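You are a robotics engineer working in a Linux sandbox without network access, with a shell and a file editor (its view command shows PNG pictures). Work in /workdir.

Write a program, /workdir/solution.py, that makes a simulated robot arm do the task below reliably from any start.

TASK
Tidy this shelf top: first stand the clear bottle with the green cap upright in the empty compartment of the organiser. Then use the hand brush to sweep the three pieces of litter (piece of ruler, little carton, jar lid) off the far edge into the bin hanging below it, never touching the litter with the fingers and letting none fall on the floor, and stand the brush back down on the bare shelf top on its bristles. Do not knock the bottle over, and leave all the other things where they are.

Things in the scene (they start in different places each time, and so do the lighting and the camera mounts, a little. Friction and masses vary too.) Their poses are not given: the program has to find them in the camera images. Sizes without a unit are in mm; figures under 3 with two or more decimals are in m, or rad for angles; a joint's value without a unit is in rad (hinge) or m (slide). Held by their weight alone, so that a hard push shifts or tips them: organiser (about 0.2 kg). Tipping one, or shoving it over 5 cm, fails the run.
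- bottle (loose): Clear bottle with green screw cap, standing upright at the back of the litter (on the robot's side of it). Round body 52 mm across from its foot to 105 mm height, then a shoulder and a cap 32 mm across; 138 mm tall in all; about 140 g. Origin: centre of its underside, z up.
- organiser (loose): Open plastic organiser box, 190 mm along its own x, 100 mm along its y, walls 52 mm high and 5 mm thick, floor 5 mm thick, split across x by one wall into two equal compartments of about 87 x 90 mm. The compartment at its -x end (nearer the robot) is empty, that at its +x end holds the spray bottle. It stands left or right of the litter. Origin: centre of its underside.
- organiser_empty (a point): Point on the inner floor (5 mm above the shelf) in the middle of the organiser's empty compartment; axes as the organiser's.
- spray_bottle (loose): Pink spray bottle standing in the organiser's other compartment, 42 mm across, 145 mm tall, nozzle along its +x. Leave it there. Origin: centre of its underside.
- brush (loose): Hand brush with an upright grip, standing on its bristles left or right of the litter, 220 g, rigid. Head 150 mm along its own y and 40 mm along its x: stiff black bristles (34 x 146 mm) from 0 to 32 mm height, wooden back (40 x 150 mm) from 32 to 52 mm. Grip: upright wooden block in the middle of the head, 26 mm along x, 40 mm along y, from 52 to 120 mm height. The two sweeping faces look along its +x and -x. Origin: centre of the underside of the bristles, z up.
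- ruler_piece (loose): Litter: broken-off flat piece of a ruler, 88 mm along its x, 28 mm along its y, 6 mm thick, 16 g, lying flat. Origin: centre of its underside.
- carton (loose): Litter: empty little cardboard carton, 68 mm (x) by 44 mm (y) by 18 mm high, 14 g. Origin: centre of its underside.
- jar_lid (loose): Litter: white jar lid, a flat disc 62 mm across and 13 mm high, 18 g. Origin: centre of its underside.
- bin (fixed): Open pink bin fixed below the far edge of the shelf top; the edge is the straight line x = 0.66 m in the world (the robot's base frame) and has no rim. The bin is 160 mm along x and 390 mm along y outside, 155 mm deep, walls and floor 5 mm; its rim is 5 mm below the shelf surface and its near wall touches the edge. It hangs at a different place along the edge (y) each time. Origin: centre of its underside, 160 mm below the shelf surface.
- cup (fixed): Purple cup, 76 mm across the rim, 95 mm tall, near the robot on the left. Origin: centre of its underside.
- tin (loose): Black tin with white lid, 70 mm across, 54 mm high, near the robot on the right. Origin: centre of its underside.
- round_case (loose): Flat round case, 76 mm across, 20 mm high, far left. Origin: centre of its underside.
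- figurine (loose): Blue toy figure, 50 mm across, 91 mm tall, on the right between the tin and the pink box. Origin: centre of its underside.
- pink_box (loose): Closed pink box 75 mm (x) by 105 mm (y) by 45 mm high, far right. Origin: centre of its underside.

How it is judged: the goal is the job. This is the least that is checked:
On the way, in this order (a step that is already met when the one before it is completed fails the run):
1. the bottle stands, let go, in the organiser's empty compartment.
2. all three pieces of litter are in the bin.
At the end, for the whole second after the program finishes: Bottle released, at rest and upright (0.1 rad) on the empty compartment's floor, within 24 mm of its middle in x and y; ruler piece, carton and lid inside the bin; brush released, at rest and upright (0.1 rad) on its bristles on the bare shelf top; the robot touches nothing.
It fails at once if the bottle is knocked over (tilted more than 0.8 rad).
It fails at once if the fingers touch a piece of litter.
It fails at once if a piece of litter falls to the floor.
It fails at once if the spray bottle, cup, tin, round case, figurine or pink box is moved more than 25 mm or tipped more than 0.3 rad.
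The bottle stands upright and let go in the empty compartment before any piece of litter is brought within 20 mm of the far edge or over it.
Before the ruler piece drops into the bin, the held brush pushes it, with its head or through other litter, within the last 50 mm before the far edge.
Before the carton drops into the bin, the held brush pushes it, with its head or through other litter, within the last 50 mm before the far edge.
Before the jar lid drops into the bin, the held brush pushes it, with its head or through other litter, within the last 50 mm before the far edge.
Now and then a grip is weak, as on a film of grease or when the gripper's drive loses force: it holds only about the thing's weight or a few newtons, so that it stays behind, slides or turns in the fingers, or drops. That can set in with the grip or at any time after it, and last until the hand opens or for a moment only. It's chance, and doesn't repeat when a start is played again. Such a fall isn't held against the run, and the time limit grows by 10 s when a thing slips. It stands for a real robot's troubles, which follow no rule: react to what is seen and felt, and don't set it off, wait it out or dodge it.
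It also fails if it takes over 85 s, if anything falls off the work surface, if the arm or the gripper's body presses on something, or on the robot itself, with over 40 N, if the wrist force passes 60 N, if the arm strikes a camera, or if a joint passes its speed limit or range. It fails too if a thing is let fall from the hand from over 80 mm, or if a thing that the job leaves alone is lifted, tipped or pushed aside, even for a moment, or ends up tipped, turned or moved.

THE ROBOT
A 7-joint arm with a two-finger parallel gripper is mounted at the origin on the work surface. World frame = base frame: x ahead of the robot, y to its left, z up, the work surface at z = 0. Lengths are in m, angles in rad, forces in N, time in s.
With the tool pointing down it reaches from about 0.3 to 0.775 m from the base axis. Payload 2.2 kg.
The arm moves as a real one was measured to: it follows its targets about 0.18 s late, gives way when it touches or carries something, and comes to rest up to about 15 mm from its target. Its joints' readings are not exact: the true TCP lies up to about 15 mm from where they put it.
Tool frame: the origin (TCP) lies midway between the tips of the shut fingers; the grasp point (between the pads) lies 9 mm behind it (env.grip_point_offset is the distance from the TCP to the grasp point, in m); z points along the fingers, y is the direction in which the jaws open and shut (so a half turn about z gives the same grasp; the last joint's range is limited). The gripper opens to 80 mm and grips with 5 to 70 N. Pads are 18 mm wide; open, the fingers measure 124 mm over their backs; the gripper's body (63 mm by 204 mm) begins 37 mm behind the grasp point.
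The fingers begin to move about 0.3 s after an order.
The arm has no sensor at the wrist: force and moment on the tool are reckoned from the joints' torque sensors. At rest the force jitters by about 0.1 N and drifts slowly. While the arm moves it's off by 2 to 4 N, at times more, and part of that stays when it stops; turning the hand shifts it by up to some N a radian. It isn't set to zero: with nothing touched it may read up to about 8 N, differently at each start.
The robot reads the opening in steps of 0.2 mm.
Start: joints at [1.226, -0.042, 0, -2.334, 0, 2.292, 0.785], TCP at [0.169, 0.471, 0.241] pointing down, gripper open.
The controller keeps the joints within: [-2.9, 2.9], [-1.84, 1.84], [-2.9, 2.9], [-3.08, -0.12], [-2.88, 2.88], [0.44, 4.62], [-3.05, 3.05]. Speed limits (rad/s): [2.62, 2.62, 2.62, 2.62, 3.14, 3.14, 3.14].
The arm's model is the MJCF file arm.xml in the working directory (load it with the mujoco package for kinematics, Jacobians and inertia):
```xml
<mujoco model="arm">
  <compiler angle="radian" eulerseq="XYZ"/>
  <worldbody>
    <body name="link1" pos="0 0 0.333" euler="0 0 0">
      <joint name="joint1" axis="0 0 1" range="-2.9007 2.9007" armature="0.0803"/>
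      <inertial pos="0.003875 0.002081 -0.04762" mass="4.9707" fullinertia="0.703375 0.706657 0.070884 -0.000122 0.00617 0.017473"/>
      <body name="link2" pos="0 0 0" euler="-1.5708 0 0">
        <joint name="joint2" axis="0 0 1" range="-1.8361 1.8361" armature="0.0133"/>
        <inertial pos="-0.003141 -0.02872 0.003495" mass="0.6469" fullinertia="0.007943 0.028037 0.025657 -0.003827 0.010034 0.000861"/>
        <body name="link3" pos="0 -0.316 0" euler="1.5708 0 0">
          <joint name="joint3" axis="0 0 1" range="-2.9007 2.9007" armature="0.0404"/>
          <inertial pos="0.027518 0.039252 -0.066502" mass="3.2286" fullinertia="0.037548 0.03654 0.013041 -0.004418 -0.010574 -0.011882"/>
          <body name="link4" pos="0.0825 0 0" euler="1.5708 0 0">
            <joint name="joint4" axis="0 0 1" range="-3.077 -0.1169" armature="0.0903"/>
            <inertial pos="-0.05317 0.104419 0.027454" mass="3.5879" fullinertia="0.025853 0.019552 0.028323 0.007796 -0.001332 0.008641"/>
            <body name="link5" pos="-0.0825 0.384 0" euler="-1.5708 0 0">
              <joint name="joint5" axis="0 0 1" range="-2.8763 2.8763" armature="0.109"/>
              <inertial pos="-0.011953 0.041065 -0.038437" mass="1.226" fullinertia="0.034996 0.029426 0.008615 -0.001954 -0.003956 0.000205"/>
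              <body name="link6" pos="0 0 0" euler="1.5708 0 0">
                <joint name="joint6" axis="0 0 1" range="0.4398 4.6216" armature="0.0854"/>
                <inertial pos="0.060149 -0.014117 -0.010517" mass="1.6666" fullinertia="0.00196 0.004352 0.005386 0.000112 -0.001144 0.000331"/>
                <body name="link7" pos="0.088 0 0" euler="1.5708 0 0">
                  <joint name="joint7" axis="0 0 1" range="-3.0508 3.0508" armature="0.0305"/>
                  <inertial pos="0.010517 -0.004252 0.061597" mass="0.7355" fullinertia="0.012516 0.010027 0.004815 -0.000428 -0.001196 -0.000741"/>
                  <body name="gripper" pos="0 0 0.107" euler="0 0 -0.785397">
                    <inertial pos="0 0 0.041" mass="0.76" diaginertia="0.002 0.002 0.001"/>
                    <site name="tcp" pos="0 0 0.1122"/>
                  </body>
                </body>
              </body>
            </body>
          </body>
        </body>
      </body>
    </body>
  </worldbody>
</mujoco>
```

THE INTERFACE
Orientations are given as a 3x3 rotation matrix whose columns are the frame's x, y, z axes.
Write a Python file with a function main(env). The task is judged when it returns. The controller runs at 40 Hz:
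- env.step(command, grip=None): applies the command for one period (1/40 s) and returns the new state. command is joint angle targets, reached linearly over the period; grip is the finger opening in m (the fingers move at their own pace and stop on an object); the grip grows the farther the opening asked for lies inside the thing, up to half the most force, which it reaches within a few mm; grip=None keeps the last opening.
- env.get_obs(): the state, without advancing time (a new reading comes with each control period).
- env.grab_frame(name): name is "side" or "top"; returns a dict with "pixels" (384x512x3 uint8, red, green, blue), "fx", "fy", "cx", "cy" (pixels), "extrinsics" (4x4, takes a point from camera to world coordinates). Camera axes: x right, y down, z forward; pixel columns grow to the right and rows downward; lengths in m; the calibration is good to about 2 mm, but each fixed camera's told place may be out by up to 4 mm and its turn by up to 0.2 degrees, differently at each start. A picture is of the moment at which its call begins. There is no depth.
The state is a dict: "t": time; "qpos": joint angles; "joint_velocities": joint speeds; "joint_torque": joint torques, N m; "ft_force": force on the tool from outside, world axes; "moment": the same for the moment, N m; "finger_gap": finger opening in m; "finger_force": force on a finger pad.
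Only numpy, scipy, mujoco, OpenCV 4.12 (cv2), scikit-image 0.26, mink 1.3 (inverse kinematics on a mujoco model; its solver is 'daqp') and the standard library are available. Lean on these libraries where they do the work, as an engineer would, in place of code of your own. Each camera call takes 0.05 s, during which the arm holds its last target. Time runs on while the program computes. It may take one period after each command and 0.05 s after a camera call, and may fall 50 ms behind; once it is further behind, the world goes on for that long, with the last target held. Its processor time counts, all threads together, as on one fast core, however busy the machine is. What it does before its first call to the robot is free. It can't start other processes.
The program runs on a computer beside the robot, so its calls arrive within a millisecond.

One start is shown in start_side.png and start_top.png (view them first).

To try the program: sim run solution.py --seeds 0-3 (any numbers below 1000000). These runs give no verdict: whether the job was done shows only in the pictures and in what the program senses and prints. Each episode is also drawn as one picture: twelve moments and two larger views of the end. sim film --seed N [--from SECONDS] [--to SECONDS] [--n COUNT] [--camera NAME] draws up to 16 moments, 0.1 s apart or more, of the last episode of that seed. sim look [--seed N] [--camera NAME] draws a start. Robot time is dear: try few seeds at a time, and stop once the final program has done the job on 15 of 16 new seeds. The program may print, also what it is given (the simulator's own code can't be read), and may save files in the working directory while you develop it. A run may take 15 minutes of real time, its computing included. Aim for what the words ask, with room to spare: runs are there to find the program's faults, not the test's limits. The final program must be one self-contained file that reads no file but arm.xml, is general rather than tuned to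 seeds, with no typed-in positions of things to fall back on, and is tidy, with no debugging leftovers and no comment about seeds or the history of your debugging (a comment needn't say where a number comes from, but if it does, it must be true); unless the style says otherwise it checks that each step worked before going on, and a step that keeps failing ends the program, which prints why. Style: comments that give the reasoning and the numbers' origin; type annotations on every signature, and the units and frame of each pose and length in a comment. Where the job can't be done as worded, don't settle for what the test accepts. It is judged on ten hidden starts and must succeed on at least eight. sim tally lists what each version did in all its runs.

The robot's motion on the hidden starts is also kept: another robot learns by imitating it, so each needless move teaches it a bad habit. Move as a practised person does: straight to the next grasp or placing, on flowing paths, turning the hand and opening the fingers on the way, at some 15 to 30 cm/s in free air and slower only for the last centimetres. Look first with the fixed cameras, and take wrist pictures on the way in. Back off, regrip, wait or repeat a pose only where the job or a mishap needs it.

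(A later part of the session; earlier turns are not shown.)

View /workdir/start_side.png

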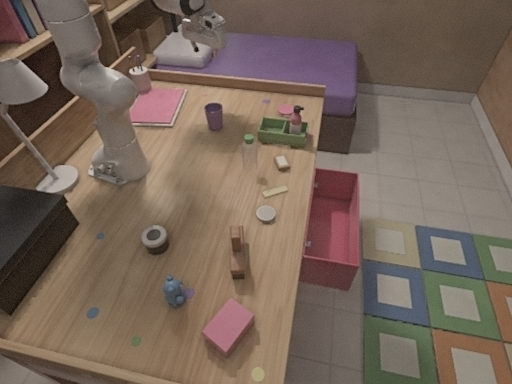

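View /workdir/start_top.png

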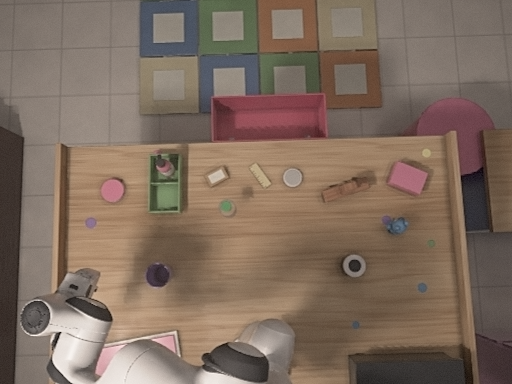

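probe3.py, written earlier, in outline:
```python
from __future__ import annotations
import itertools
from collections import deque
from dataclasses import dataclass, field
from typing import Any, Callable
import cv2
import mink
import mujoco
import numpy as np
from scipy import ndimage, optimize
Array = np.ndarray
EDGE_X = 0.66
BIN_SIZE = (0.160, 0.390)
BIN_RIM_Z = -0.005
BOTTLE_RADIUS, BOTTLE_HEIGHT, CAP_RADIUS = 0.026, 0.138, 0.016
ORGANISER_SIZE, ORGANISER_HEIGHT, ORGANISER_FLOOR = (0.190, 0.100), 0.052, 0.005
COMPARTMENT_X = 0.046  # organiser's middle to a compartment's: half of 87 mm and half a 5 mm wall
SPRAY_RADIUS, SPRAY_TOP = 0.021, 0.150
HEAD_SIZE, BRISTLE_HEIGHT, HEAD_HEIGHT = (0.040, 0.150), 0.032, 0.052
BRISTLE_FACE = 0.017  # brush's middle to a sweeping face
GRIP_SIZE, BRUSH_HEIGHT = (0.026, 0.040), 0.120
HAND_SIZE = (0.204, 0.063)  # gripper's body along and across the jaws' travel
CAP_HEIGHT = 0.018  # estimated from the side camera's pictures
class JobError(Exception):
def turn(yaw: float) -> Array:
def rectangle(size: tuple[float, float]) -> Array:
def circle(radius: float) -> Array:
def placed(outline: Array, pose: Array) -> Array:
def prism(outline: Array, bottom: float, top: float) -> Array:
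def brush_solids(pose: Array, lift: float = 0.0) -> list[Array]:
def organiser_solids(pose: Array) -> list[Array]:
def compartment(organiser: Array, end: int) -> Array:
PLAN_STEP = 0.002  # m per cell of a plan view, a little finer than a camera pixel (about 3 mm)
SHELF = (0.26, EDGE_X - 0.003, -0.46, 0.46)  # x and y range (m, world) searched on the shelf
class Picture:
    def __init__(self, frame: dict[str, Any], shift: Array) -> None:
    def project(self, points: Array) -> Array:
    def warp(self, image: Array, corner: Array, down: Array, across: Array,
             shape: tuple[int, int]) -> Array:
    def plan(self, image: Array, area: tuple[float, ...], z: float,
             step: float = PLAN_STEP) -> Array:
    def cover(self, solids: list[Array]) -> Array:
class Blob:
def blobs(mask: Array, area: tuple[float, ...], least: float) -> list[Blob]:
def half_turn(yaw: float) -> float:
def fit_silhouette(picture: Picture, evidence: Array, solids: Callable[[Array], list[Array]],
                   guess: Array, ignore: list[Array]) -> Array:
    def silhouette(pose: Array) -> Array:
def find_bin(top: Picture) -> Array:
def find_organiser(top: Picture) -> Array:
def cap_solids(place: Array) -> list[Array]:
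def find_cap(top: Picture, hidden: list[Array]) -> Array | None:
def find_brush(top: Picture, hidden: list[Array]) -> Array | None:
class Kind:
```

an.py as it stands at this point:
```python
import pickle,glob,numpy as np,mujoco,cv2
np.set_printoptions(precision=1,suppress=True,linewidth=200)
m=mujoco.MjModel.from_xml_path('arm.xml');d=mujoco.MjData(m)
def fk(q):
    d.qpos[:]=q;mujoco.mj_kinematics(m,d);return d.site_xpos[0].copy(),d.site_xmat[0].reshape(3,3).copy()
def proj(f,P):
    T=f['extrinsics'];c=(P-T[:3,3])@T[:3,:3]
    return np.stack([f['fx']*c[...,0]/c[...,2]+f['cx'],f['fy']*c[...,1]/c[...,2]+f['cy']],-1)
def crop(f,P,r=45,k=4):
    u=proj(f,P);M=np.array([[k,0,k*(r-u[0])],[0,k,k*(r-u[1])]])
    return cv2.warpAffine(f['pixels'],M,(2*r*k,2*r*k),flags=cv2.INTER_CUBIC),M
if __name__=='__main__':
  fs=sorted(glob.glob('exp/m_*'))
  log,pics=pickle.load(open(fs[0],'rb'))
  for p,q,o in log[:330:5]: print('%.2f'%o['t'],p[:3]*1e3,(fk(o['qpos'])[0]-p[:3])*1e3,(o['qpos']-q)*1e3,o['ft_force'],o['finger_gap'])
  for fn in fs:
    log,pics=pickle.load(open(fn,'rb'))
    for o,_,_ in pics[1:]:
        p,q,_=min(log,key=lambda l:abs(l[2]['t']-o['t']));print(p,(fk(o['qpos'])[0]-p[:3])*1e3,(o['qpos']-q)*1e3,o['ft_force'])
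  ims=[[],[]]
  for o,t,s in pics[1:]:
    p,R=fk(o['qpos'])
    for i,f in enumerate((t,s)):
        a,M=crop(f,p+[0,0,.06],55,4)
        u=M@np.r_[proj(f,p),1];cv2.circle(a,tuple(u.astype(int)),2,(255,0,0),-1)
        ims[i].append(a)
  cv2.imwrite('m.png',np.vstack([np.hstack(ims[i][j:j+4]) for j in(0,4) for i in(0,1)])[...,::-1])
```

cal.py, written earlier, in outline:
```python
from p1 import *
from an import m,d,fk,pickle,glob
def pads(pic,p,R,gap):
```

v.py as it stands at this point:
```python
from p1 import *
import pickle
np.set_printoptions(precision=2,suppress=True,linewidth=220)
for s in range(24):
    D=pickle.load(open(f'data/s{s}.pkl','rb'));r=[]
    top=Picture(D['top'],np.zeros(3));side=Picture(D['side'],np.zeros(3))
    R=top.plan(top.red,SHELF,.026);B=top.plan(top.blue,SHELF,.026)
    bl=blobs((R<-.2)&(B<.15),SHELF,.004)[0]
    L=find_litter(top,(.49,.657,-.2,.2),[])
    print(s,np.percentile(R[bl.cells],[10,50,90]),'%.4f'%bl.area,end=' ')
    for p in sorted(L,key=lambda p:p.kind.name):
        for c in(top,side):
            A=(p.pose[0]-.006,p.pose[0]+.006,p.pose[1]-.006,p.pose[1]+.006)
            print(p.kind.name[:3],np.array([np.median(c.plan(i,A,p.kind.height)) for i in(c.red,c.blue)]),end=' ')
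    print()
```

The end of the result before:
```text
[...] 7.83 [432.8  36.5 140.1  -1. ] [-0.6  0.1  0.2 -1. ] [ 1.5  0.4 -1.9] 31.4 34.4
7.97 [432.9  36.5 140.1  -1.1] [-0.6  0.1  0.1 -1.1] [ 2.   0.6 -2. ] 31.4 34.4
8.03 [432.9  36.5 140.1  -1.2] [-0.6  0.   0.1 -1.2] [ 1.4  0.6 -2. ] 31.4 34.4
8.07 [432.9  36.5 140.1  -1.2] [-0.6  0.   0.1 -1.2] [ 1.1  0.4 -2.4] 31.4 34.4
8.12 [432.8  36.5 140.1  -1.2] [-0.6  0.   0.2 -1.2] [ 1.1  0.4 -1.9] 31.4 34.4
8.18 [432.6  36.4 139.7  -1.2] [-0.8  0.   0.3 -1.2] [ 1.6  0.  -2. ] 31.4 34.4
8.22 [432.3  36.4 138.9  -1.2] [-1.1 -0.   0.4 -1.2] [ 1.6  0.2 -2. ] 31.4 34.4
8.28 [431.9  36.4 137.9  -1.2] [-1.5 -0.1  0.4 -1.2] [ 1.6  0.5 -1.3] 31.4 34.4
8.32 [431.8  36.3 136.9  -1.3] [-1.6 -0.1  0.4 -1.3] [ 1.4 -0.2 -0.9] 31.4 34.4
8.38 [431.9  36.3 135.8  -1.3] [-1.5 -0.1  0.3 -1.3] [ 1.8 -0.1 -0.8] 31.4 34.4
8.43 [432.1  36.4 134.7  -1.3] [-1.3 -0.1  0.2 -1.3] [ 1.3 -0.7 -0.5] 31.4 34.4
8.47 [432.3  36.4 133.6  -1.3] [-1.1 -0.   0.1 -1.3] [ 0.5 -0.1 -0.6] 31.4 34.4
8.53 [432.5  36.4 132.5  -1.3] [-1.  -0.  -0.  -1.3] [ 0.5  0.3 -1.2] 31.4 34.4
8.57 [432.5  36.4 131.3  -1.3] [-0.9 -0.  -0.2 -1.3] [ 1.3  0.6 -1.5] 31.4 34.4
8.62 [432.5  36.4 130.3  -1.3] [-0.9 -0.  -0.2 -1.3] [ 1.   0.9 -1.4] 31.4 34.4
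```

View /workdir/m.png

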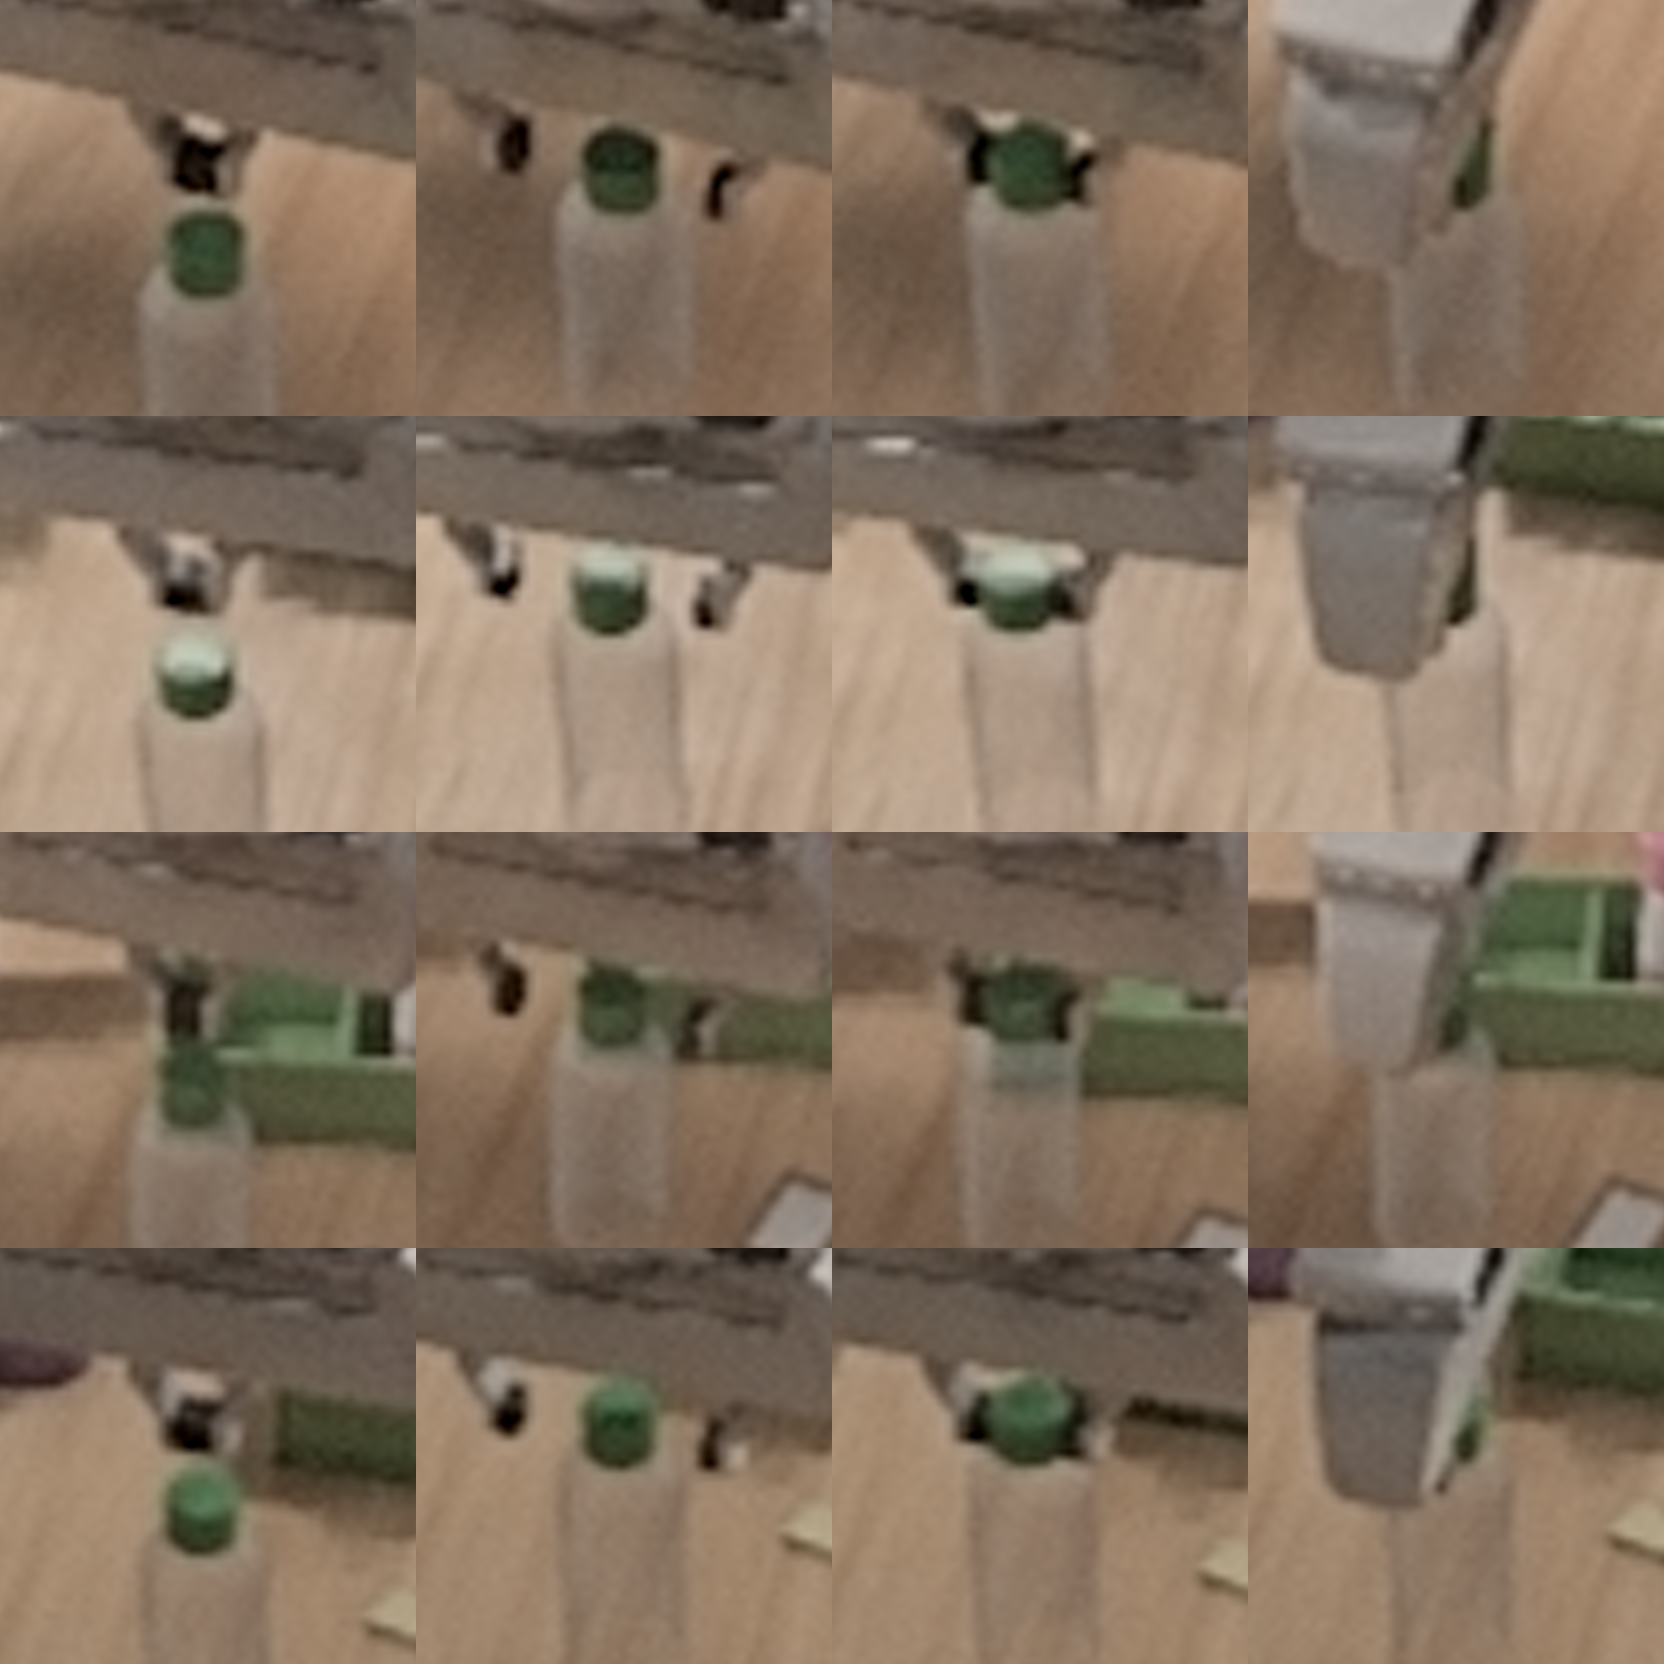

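```bash
cd /workdir; cat > cal3.py <<'E'
from probe3 import *
from an import m,d,fk,glob
from cal import pads
np.set_printoptions(precision=1,suppress=True,linewidth=220)
obs=[];si=0
def reg(tf,sf):
    t,s=Picture(tf,np.zeros(3)),Picture(sf,np.zeros(3))
    sh=np.array([EDGE_X+.08-find_bin(t)[0],0,0]);t=Picture(tf,sh)
    a,b=[[p for p in find_litter(c,(.48,.65,-.2,.2),[]) if p.kind is LID][0].pose[:2] for c in(t,s)];return sh,np.r_[a-b,0],t
def mark(pic,mk,q):
    p,R=fk(q);P=d.body('link6').xpos.copy();L=d.body('link6').xmat.reshape(3,3).copy()
    f,sc=find_marker(pic,mk,P+L@mk.centre,L)
    if p[0]>.3 and(mk is DISC or p[1]>-.2):obs.append((si,mk.camera,pic,q,pic.project(f)))
for fn in sorted(glob.glob('exp/m_*')):
    log,pics=pickle.load(open(fn,'rb'));sh,sh2,_=reg(*pics[0][1:])
    for i,(o,t,s) in enumerate(pics):
        t=Picture(t,sh);s=Picture(s,sh2);mark(t,DISC,o['qpos']);mark(s,PLATE,o['qpos']);p,R=fk(o['qpos'])
        if i in(2,4,6,8):obs.append((si,'pad',s,o['qpos'],s.project(p)+pads(s,p,R,o['finger_gap'])))
    si+=1
for fn in sorted(glob.glob('exp/c_*')):
    log,pics=pickle.load(open(fn,'rb'));sh,sh2,t=reg(pics[0][3],pics[1][3]);hid=[prism(placed(rectangle((.2,.11)),find_organiser(t)),0,.055)]
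    T=[o for n,c,o,f in pics if n=='touch'];obs.append((si,'z',None,T[0]['qpos'],.138))
    for n,c,o,f in pics[2:]:
        if n in('hover','pregrasp','away'):
            pic=Picture(f,sh if c=='top' else sh2);mark(pic,DISC if c=='top' else PLATE,o['qpos'])
            if n=='pregrasp' and c=='side':p,R=fk(o['qpos']);obs.append((si,'pad',pic,o['qpos'],pic.project(p)+pads(pic,p,R,o['finger_gap'])))
            if n=='away' and c=='top' and fk(T[2]['qpos'])[0][2]<.13:obs.append((si,'xy',None,T[2]['qpos'],find_cap(pic,hid)))
    si+=1
def grav(q):
    d.qpos[:]=q;mujoco.mj_forward(m,d);return d.qfrc_bias.copy()
G=[grav(o[3]) for o in obs]
for flex,dz in((1e-3,1e-3),(1e-3,20),(5,1e-3),(5,20)):
  def res(x,split=False):
    r=[]
    for (s,k,c,q,u),g in zip(obs,G):
        y=x[17+s*4:21+s*4]*1e-3;p,R=fk(q+x[:7]*1e-3-g*1e-4*np.r_[0,x[14],0,x[15],0,x[16],0]);P=d.body('link6').xpos;L=d.body('link6').xmat.reshape(3,3)
        t=np.r_[y[:2],0]
        if k=='z':r.append([(p[2]-u)/.0003]);continue
        if k=='xy':r.append((p+t-np.r_[u,0])[:2]/.001);continue
        w={'top':P+L@(DISC.centre+x[7:10]*1e-3),'side':P+L@(PLATE.centre+x[10:13]*1e-3),'pad':p+[0,0,x[13]*1e-3]}[k]
        if k!='top':t=t+[y[2],0,y[3]]
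        r.append((c.project(w+t)-u)/(.5 if k=='pad' else .25))
    if split:return r
    return np.r_[np.concatenate(r),x[:7]/10,x[7:14]/[20,20,dz,20,20,20,3],x[14:17]/flex,(x[17:].reshape(-1,4)/[1.5,3,1,1.5]).ravel()]
  s=optimize.least_squares(res,np.zeros(17+4*si));print('cost',s.cost,'dq',s.x[:7],'mk',s.x[7:14],'flex',s.x[14:17]);print(s.x[17:].reshape(-1,4).T)
  r=res(s.x,True)
  for k in('top','side','pad','z','xy'):print(k,np.array([a for a,o in zip(r,obs) if o[1]==k]).std(0),end=' ')
  print()
  for o,g in list(zip(obs,G))[:22:2]:
    x=s.x;print(fk(o[3])[0]*1e3,(fk(o[3]+x[:7]*1e-3-g*1e-4*np.r_[0,x[14],0,x[15],0,x[16],0])[0]-fk(o[3])[0])*1e3,end=';')
  print()
E
python cal3.py
```

```text
cost 79.54198208204693 dq [ -1.6   8.5   7.4  -3.8  33.5 -13.3   0. ] mk [-2.9  7.9  0.  -1.   3.  -5.8  4. ] flex [0. 0. 0.]
[[-0.5 -0.4  0.4 -1.   1.   0.8  0.6]
 [ 1.1  6.9  1.4 -1.   0.5 -0.9 -1.4]
 [-0.5  1.1  0.  -0.3 -0.9 -1.5 -0.2]
 [-0.7  0.4  0.7  1.   1.   0.5 -2. ]]
top [0.7 0.7] side [0.6 1. ] pad [0.6 1.3] z [0.2] xy [0.9 1.5] 
[432.3   1.5 192.1] [-5.9  4.8 -6.2];[432.5   2.9 192.4] [-6.   4.7 -6.2];[432.5   2.9 192.4] [-6.   4.7 -6.2];[475.  296.  201.4] [-8.3  2.6 -7.4];[513.1 299.6 202.4] [-8.4  3.2 -7.8];[ 474.6 -296.   202.3] [-1.4  8.5 -7.5];[ 512.3 -297.9  202.1] [-1.3  8.9 -7.7];[518.1  98.6 199.5] [-6.9  5.2 -7. ];[654.3 101.4 100.6] [-7.6  5.8 -8.2];[432.3   1.5 192.1] [-5.9  4.8 -6.2];[432.5   3.  192.4] [-6.   4.7 -6.2];
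cost 79.02261869496307 dq [ -1.8   8.4   8.7  -3.9  26.2 -13.3  -0. ] mk [-2.9  7.9  1.3 -1.3  2.8 -5.3  4. ] flex [0. 0. 0.]
[[-0.5 -0.4  0.4 -1.   1.   0.8  0.7]
 [ 1.1  6.9  1.5 -1.   0.6 -0.9 -1.4]
 [-0.4  1.1  0.  -0.3 -1.  -1.5 -0.2]
 [-0.7  0.4  0.7  1.   1.   0.5 -2. ]]
top [0.7 0.7] side [0.6 1. ] pad [0.6 1.3] z [0.2] xy [0.9 1.5] 
[432.3   1.5 192.1] [-6.   4.6 -6.2];[432.5   2.9 192.4] [-6.   4.6 -6.2];[432.5   2.9 192.4] [-6.   4.6 -6.2];[475.  296.  201.4] [-8.3  2.4 -7.4];[513.1 299.6 202.4] [-8.4  3.1 -7.8];[ 474.6 -296.   202.3] [-1.5  8.4 -7.5];[ 512.3 -297.9  202.1] [-1.5  8.8 -7.7];[518.1  98.6 199.5] [-6.9  5.  -7.1];[654.3 101.4 100.6] [-7.6  5.8 -8.2];[432.3   1.5 192.1] [-6.   4.6 -6.2];[432.5   3.  192.4] [-6.   4.6 -6.2];
cost 72.43495676713349 dq [-1.2  6.2  7.4  6.1 34.2 -4.5  0. ] mk [-1.2  9.1  0.   0.5  4.1 -5.5  4.4] flex [0.3 8.  0.3]
[[-0.5 -0.4  0.4 -1.2  0.8  0.6  0.4]
 [ 1.1  6.9  1.4 -0.9  0.5 -1.  -1.4]
 [-0.4  1.1  0.1 -0.2 -0.9 -1.5 -0.1]
 [-0.4  0.8  1.1  0.8  0.8  0.4 -2.2]]
top [0.7 0.7] side [0.7 0.8] pad [0.6 1.2] z [0.3] xy [0.8 1.5] 
[432.3   1.5 192.1] [-6.3  4.9 -6.9];[432.5   2.9 192.4] [-6.3  4.8 -6.9];[432.5   2.9 192.4] [-6.3  4.8 -6.9];[475.  296.  201.4] [-9.   2.3 -8.6];[513.1 299.6 202.4] [-9.2  3.  -9.1];[ 474.6 -296.   202.3] [-1.9  9.  -8.6];[ 512.3 -297.9  202.1] [-1.9  9.5 -9.1];[518.1  98.6 199.5] [-7.5  5.2 -8. ];[654.3 101.4 100.6] [-8.1  5.9 -9.2];[432.3   1.5 192.1] [-6.3  4.9 -6.9];[432.5   3.  192.4] [-6.3  4.8 -6.9];
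cost 71.71059135776372 dq [-1.5  5.9  8.8  5.9 25.6 -4.2  0. ] mk [-1.1  9.1  1.5  0.2  3.9 -4.9  4.4] flex [0.3 8.1 0.3]
[[-0.5 -0.4  0.4 -1.2  0.9  0.6  0.4]
 [ 1.1  6.9  1.5 -0.9  0.6 -1.  -1.4]
 [-0.4  1.2  0.1 -0.2 -0.9 -1.5 -0.1]
 [-0.4  0.8  1.1  0.8  0.8  0.4 -2.2]]
top [0.7 0.7] side [0.7 0.8] pad [0.6 1.2] z [0.3] xy [0.7 1.5] 
[432.3   1.5 192.1] [-6.4  4.7 -6.9];[432.5   2.9 192.4] [-6.4  4.7 -6.9];[432.5   2.9 192.4] [-6.4  4.7 -6.9];[475.  296.  201.4] [-8.9  2.2 -8.6];[513.1 299.6 202.4] [-9.1  2.8 -9.2];[ 474.6 -296.   202.3] [-2.   8.9 -8.7];[ 512.3 -297.9  202.1] [-2.   9.3 -9.1];[518.1  98.6 199.5] [-7.5  5.  -8.1];[654.3 101.4 100.6] [-8.2  5.9 -9.3];[432.3   1.5 192.1] [-6.4  4.7 -6.9];[432.5   3.  192.4] [-6.4  4.7 -6.9];
```

```bash
cd /workdir; cat > v.py <<'E'
import pickle,numpy as np
np.set_printoptions(precision=1,suppress=True,linewidth=220)
for fn in('exp/c_59044011.pkl','exp/c_63564867.pkl'):
    log,pics=pickle.load(open(fn,'rb'));T=[o for n,c,o,f in pics if n=='touch'][2]['t']
    for l in log:
        if T-1.9<l[2]['t']<T+.4 and round(l[2]['t']*40)%2==0:print('%.2f'%l[2]['t'],l[1]*1e3,(l[1]-l[0])*1e3,l[2]['ft_force'],'%.1f %.1f'%(l[2]['finger_gap']*1e3,l[2]['finger_force']))
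    print(T)
E
python v.py
```

```text
12.15 [  436.9    -2.7   121.5 -1557.8] [ 0.2 -1.4 -0.5 12.9] [ 1.1 -2.2  0.2] 75.0 0.0
12.20 [  436.9    -2.7   121.5 -1558.3] [ 0.2 -1.4 -0.5 12.5] [ 1.1 -2.1  0.1] 75.0 0.0
12.25 [  436.9    -2.7   121.5 -1559. ] [ 0.2 -1.4 -0.5 11.8] [ 1.2 -2.2  0.2] 74.2 0.0
12.30 [  436.9    -2.7   121.6 -1559.9] [ 0.3 -1.4 -0.4 10.9] [ 0.9 -2.3  0.1] 71.0 0.0
12.35 [  436.9    -2.7   121.6 -1560.7] [ 0.3 -1.4 -0.4 10.1] [ 0.8 -2.2 -0.1] 66.6 0.0
12.40 [  436.9    -2.7   121.6 -1561.4] [ 0.3 -1.4 -0.4  9.3] [ 1.1 -2.4 -0.1] 61.8 0.0
12.45 [  437.     -2.6   121.6 -1562.1] [ 0.3 -1.3 -0.4  8.7] [ 1.3 -2.5 -0.4] 56.8 0.0
12.50 [  437.     -2.5   121.6 -1562.6] [ 0.3 -1.2 -0.4  8.2] [ 1.1 -2.3 -0.3] 51.8 0.0
12.55 [  437.     -2.4   121.6 -1563. ] [ 0.3 -1.1 -0.4  7.8] [ 0.8 -2.6 -0.2] 46.8 0.0
12.60 [  437.     -2.3   121.6 -1563.5] [ 0.3 -1.  -0.4  7.3] [ 0.8 -2.8  0.2] 41.8 0.0
12.65 [  437.     -2.2   121.6 -1564. ] [ 0.3 -0.9 -0.4  6.8] [ 0.7 -3.4  0.8] 36.8 0.3
12.70 [  437.1    -2.2   121.7 -1564.5] [ 0.5 -0.9 -0.3  6.3] [ 1.  -4.6 -0.2] 32.0 13.8
12.75 [  437.2    -2.2   121.7 -1564.8] [ 0.5 -0.8 -0.3  6. ] [ 0.7 -2.8 -1.8] 31.4 34.6
12.80 [  437.1    -2.1   121.7 -1565.1] [ 0.5 -0.8 -0.3  5.7] [ 0.3 -2.9 -1.6] 31.4 34.6
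12.85 [  437.1    -2.    121.7 -1565.5] [ 0.4 -0.7 -0.3  5.3] [ 0.4 -2.9 -1.3] 31.4 34.6
12.90 [  437.1    -2.    121.7 -1565.8] [ 0.4 -0.7 -0.3  5. ] [ 0.5 -2.9 -1.3] 31.4 34.6
12.95 [  437.1    -2.    121.7 -1566.2] [ 0.4 -0.7 -0.3  4.6] [ 0.6 -2.9 -1.3] 31.4 34.6
13.00 [  437.1    -2.    121.7 -1566.5] [ 0.4 -0.7 -0.3  4.3] [ 0.7 -2.9 -1.3] 31.4 34.6
13.05 [  437.     -2.    121.7 -1566.8] [ 0.3 -0.7 -0.4  4. ] [ 0.7 -2.9 -0.9] 31.4 34.6
13.10 [  436.8    -2.    121.8 -1567. ] [ 0.1 -0.7 -0.6  3.8] [ 0.8 -2.9 -2.3] 31.4 34.6
13.15 [  436.4    -1.9   122.2 -1567.2] [-0.3 -0.6 -1.   3.6] [ 0.7 -3.7 -3.2] 31.4 34.6
13.20 [  436.1    -1.9   123.4 -1567.3] [-0.6 -0.6 -1.4  3.5] [ 1.7 -3.2 -3.9] 31.4 34.6
13.25 [  436.1    -1.8   125.4 -1567.5] [-0.6 -0.5 -1.6  3.3] [ 1.8 -4.1 -4.1] 31.4 34.6
13.30 [  436.4    -1.7   128.2 -1567.7] [-0.3 -0.4 -1.6  3.1] [ 2.5 -4.1 -4.3] 31.4 34.6
13.35 [  436.8    -1.7   131.3 -1567.9] [ 0.2 -0.4 -1.5  2.9] [ 2.9 -4.6 -4.1] 31.4 34.6
13.40 [  437.2    -1.7   134.3 -1568.1] [ 0.5 -0.4 -1.1  2.6] [ 2.1 -4.2 -4.3] 31.4 34.6
13.45 [  437.4    -1.7   136.8 -1568.4] [ 0.8 -0.4 -0.7  2.4] [ 2.2 -4.7 -4.9] 31.4 34.6
13.50 [  437.4    -1.7   138.7 -1568.6] [ 0.7 -0.4 -0.3  2.2] [ 1.9 -4.1 -5.1] 31.4 34.6
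13.55 [  437.4    -1.7   139.8 -1568.7] [ 0.8 -0.4  0.1  2.1] [ 1.9 -3.9 -5.4] 31.4 34.6
13.60 [  437.5    -1.7   140.1 -1568.9] [ 0.8 -0.4  0.1  1.9] [ 2.5 -3.7 -5. ] 31.4 34.6
13.65 [  437.5    -1.7   140.1 -1569. ] [ 0.8 -0.4  0.1  1.8] [ 2.3 -3.9 -5.2] 31.4 34.6
13.70 [  437.5    -1.7   140.  -1569.2] [ 0.8 -0.4  0.1  1.6] [ 2.  -3.9 -5.4] 31.4 34.6
13.75 [  437.4    -1.7   139.8 -1569.3] [ 0.7 -0.4  0.1  1.5] [ 2.6 -4.4 -4.8] 31.4 34.6
13.80 [  437.1    -1.7   139.1 -1569.5] [ 0.4 -0.4  0.2  1.3] [ 3.3 -3.4 -4.7] 31.4 34.6
13.85 [  436.7    -1.7   138.2 -1569.6] [ 0.1 -0.4  0.2  1.2] [ 3.4 -4.1 -4.1] 31.4 34.6
13.90 [  436.6    -1.7   137.2 -1569.7] [-0.1 -0.3  0.2  1.1] [ 3.5 -4.  -3.1] 31.4 34.6
13.95 [  436.7    -1.6   136.2 -1569.8] [ 0.  -0.3  0.2  1. ] [ 2.8 -3.9 -2.2] 31.4 34.6
14.00 [  437.     -1.6   135.2 -1569.8] [ 0.3 -0.3  0.2  1. ] [ 3.  -3.8 -0.6] 31.4 34.6
14.15 [  437.3    -1.6   132.3 -1569.9] [ 0.7 -0.3 -1.2  0.9] [ 2.3 -3.9 -2. ] 31.4 34.6
14.20 [  437.3    -1.5   132.3 -1569.9] [ 0.6 -0.2 -1.2  0.9] [ 3.3 -3.9 -0.6] 31.4 34.6
14.25 [  437.3    -1.5   132.3 -1569.9] [ 0.6 -0.2 -1.2  0.9] [ 2.6 -3.7 -1.3] 31.4 34.6
14.30 [  437.3    -1.5   132.3 -1569.9] [ 0.6 -0.2 -1.2  0.9] [ 2.8 -3.8 -1.8] 31.4 34.6
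14.35 [  437.3    -1.5   132.3 -1569.9] [ 0.6 -0.2 -1.2  0.9] [ 2.8 -3.7 -1.6] 31.4 34.6
14.0
12.30 [  454.    109.2   121.6 -1563.6] [ 0.5 -0.9 -0.4  7.2] [-3.   4.5  0.4] 39.4 0.0
12.35 [  454.    109.3   121.6 -1564. ] [ 0.5 -0.8 -0.4  6.8] [-3.1  4.7  0.7] 34.4 0.0
12.40 [  454.    109.3   121.6 -1564.5] [ 0.4 -0.7 -0.4  6.3] [-3.1  4.7  1.1] 31.4 35.0
12.45 [  454.    109.3   121.6 -1564.9] [ 0.4 -0.7 -0.4  5.9] [-3.   4.7  0.6] 31.4 35.0
12.50 [  454.    109.3   121.6 -1565.3] [ 0.4 -0.7 -0.4  5.5] [-2.8  4.7  0.5] 31.4 35.0
12.55 [  454.    109.3   121.6 -1565.6] [ 0.4 -0.7 -0.4  5.2] [-2.7  4.8  0.4] 31.4 35.0
12.60 [  454.    109.3   121.6 -1565.9] [ 0.4 -0.7 -0.4  4.9] [-2.8  4.8  0.3] 31.4 35.0
12.65 [  454.    109.4   121.6 -1566.2] [ 0.4 -0.7 -0.4  4.6] [-2.7  4.8  0.5] 31.4 35.0
12.70 [  454.    109.4   121.7 -1566.5] [ 0.4 -0.7 -0.4  4.3] [-2.9  4.7  0.3] 31.4 35.0
12.75 [  453.9   109.4   121.7 -1566.8] [ 0.3 -0.7 -0.5  4. ] [-2.8  4.6 -0.9] 31.4 35.0
12.80 [  453.6   109.4   121.9 -1567. ] [-0.  -0.7 -0.9  3.8] [-2.9  3.9 -1.4] 31.4 35.0
12.85 [  453.3   109.5   122.7 -1567.1] [-0.3 -0.6 -1.3  3.7] [-2.7  3.8 -2.4] 31.4 19.7
12.90 [  453.4   109.7   124.4 -1567.3] [-0.2 -0.4 -1.5  3.5] [-3.1  4.1 -2.4] 31.8 10.3
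12.95 [  453.7   109.9   126.9 -1567.4] [ 0.2 -0.1 -1.5  3.4] [-3.7  3.5 -2.2] 31.4 35.0
13.00 [  454.1   110.1   129.9 -1567.6] [ 0.5  0.  -1.4  3.2] [-2.8  3.3 -2.8] 31.4 35.0
13.05 [  454.4   110.2   132.9 -1567.8] [ 0.8  0.1 -1.3  3. ] [-3.8  3.7 -2.9] 31.4 35.0
13.10 [  454.6   110.2   135.6 -1568.1] [ 1.   0.1 -1.   2.7] [-3.3  3.5 -2.6] 31.4 35.0
13.15 [  454.5   110.2   137.7 -1568.3] [ 0.9  0.1 -0.7  2.5] [-3.3  4.  -2.1] 31.4 35.0
13.20 [  454.5   110.2   139.1 -1568.4] [ 0.9  0.1 -0.3  2.4] [-2.9  4.5 -1.3] 31.4 35.0
13.25 [  454.6   110.2   139.8 -1568.6] [ 1.   0.1 -0.1  2.2] [-2.7  4.  -1.2] 31.4 35.0
13.30 [  454.6   110.2   139.9 -1568.7] [ 1.   0.1 -0.1  2.1] [-2.7  4.1 -2.2] 31.4 35.0
13.35 [  454.6   110.2   139.9 -1568.9] [ 1.   0.1 -0.1  1.9] [-2.3  4.4 -1.3] 31.4 35.0
13.40 [  454.5   110.2   139.7 -1569. ] [ 1.   0.1 -0.1  1.8] [-2.4  4.2 -1.3] 31.4 35.0
13.45 [  454.4   110.2   139.3 -1569.2] [ 0.8  0.1 -0.   1.6] [-2.5  4.4 -1.4] 31.4 35.0
13.50 [  454.1   110.1   138.5 -1569.3] [ 0.5 -0.   0.   1.5] [-2.6  4.1 -1.2] 31.4 35.0
13.55 [  453.9   110.    137.6 -1569.5] [ 0.3 -0.1  0.1  1.3] [-2.5  3.8 -1.3] 31.4 35.0
13.60 [  453.9   110.    136.6 -1569.5] [ 0.3 -0.1  0.1  1.3] [-2.2  4.  -0.4] 31.4 35.0
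13.65 [  454.1   110.1   135.6 -1569.6] [ 0.5 -0.   0.1  1.2] [-2.2  4.8 -0.1] 31.4 35.0
13.70 [  454.3   110.1   134.6 -1569.7] [0.7 0.1 0.1 1.1] [-2.5  4.8 -0.5] 31.4 35.0
13.75 [  454.5   110.2   133.5 -1569.8] [ 0.9  0.1 -0.   1. ] [-2.   4.3 -0.6] 31.4 35.0
13.80 [  454.6   110.2   132.4 -1569.8] [ 1.1  0.1 -0.1  1. ] [-1.9  4.3 -0.9] 31.4 35.0
13.85 [  454.7   110.2   131.3 -1569.9] [ 1.1  0.2 -0.2  0.9] [-1.6  4.2 -0.6] 31.4 35.0
13.90 [  454.7   110.2   130.2 -1569.9] [ 1.2  0.2 -0.3  0.9] [-2.   4.4 -0.6] 31.4 35.0
13.95 [  454.8   110.3   129.2 -1570. ] [ 1.2  0.2 -0.3  0.8] [-1.6  4.  -0.7] 31.4 35.0
14.00 [  454.9   110.3   128.3 -1570.1] [ 1.3  0.2 -0.2  0.7] [-0.9  4.  -0.4] 31.4 35.0
14.05 [  455.    110.3   127.4 -1570.1] [ 1.4  0.2 -0.1  0.7] [-1.5  3.6  0.1] 31.4 35.0
14.10 [  455.1   110.3   126.6 -1570.2] [1.5 0.2 0.1 0.6] [-1.6  3.3  0.2] 31.4 35.0
14.15 [  455.2   110.3   125.7 -1570.2] [1.6 0.3 0.2 0.6] [-1.7  3.1  0.1] 31.4 35.0
14.20 [  455.3   110.4   124.8 -1570.3] [1.7 0.3 0.3 0.5] [-3.6  4.3 10.6] 31.4 35.0
14.35 [  455.9   110.7   124.9 -1570.7] [2.3 0.6 1.9 0.1] [-2.4  3.8  1.7] 31.4 35.0
14.40 [  455.9   110.7   124.9 -1570.7] [2.3 0.6 1.9 0.1] [-2.5  3.9  1.6] 31.4 35.0
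14.45 [  455.9   110.7   124.9 -1570.7] [2.3 0.6 1.9 0.1] [-2.5  3.8  1.6] 31.4 35.0
14.50 [  455.9   110.7   124.9 -1570.7] [2.3 0.6 1.9 0.1] [-2.5  3.9  1.7] 31.4 35.0
14.55 [  455.9   110.7   124.9 -1570.7] [2.3 0.6 1.9 0.1] [-2.4  3.9  1.7] 31.4 35.0
14.2
```

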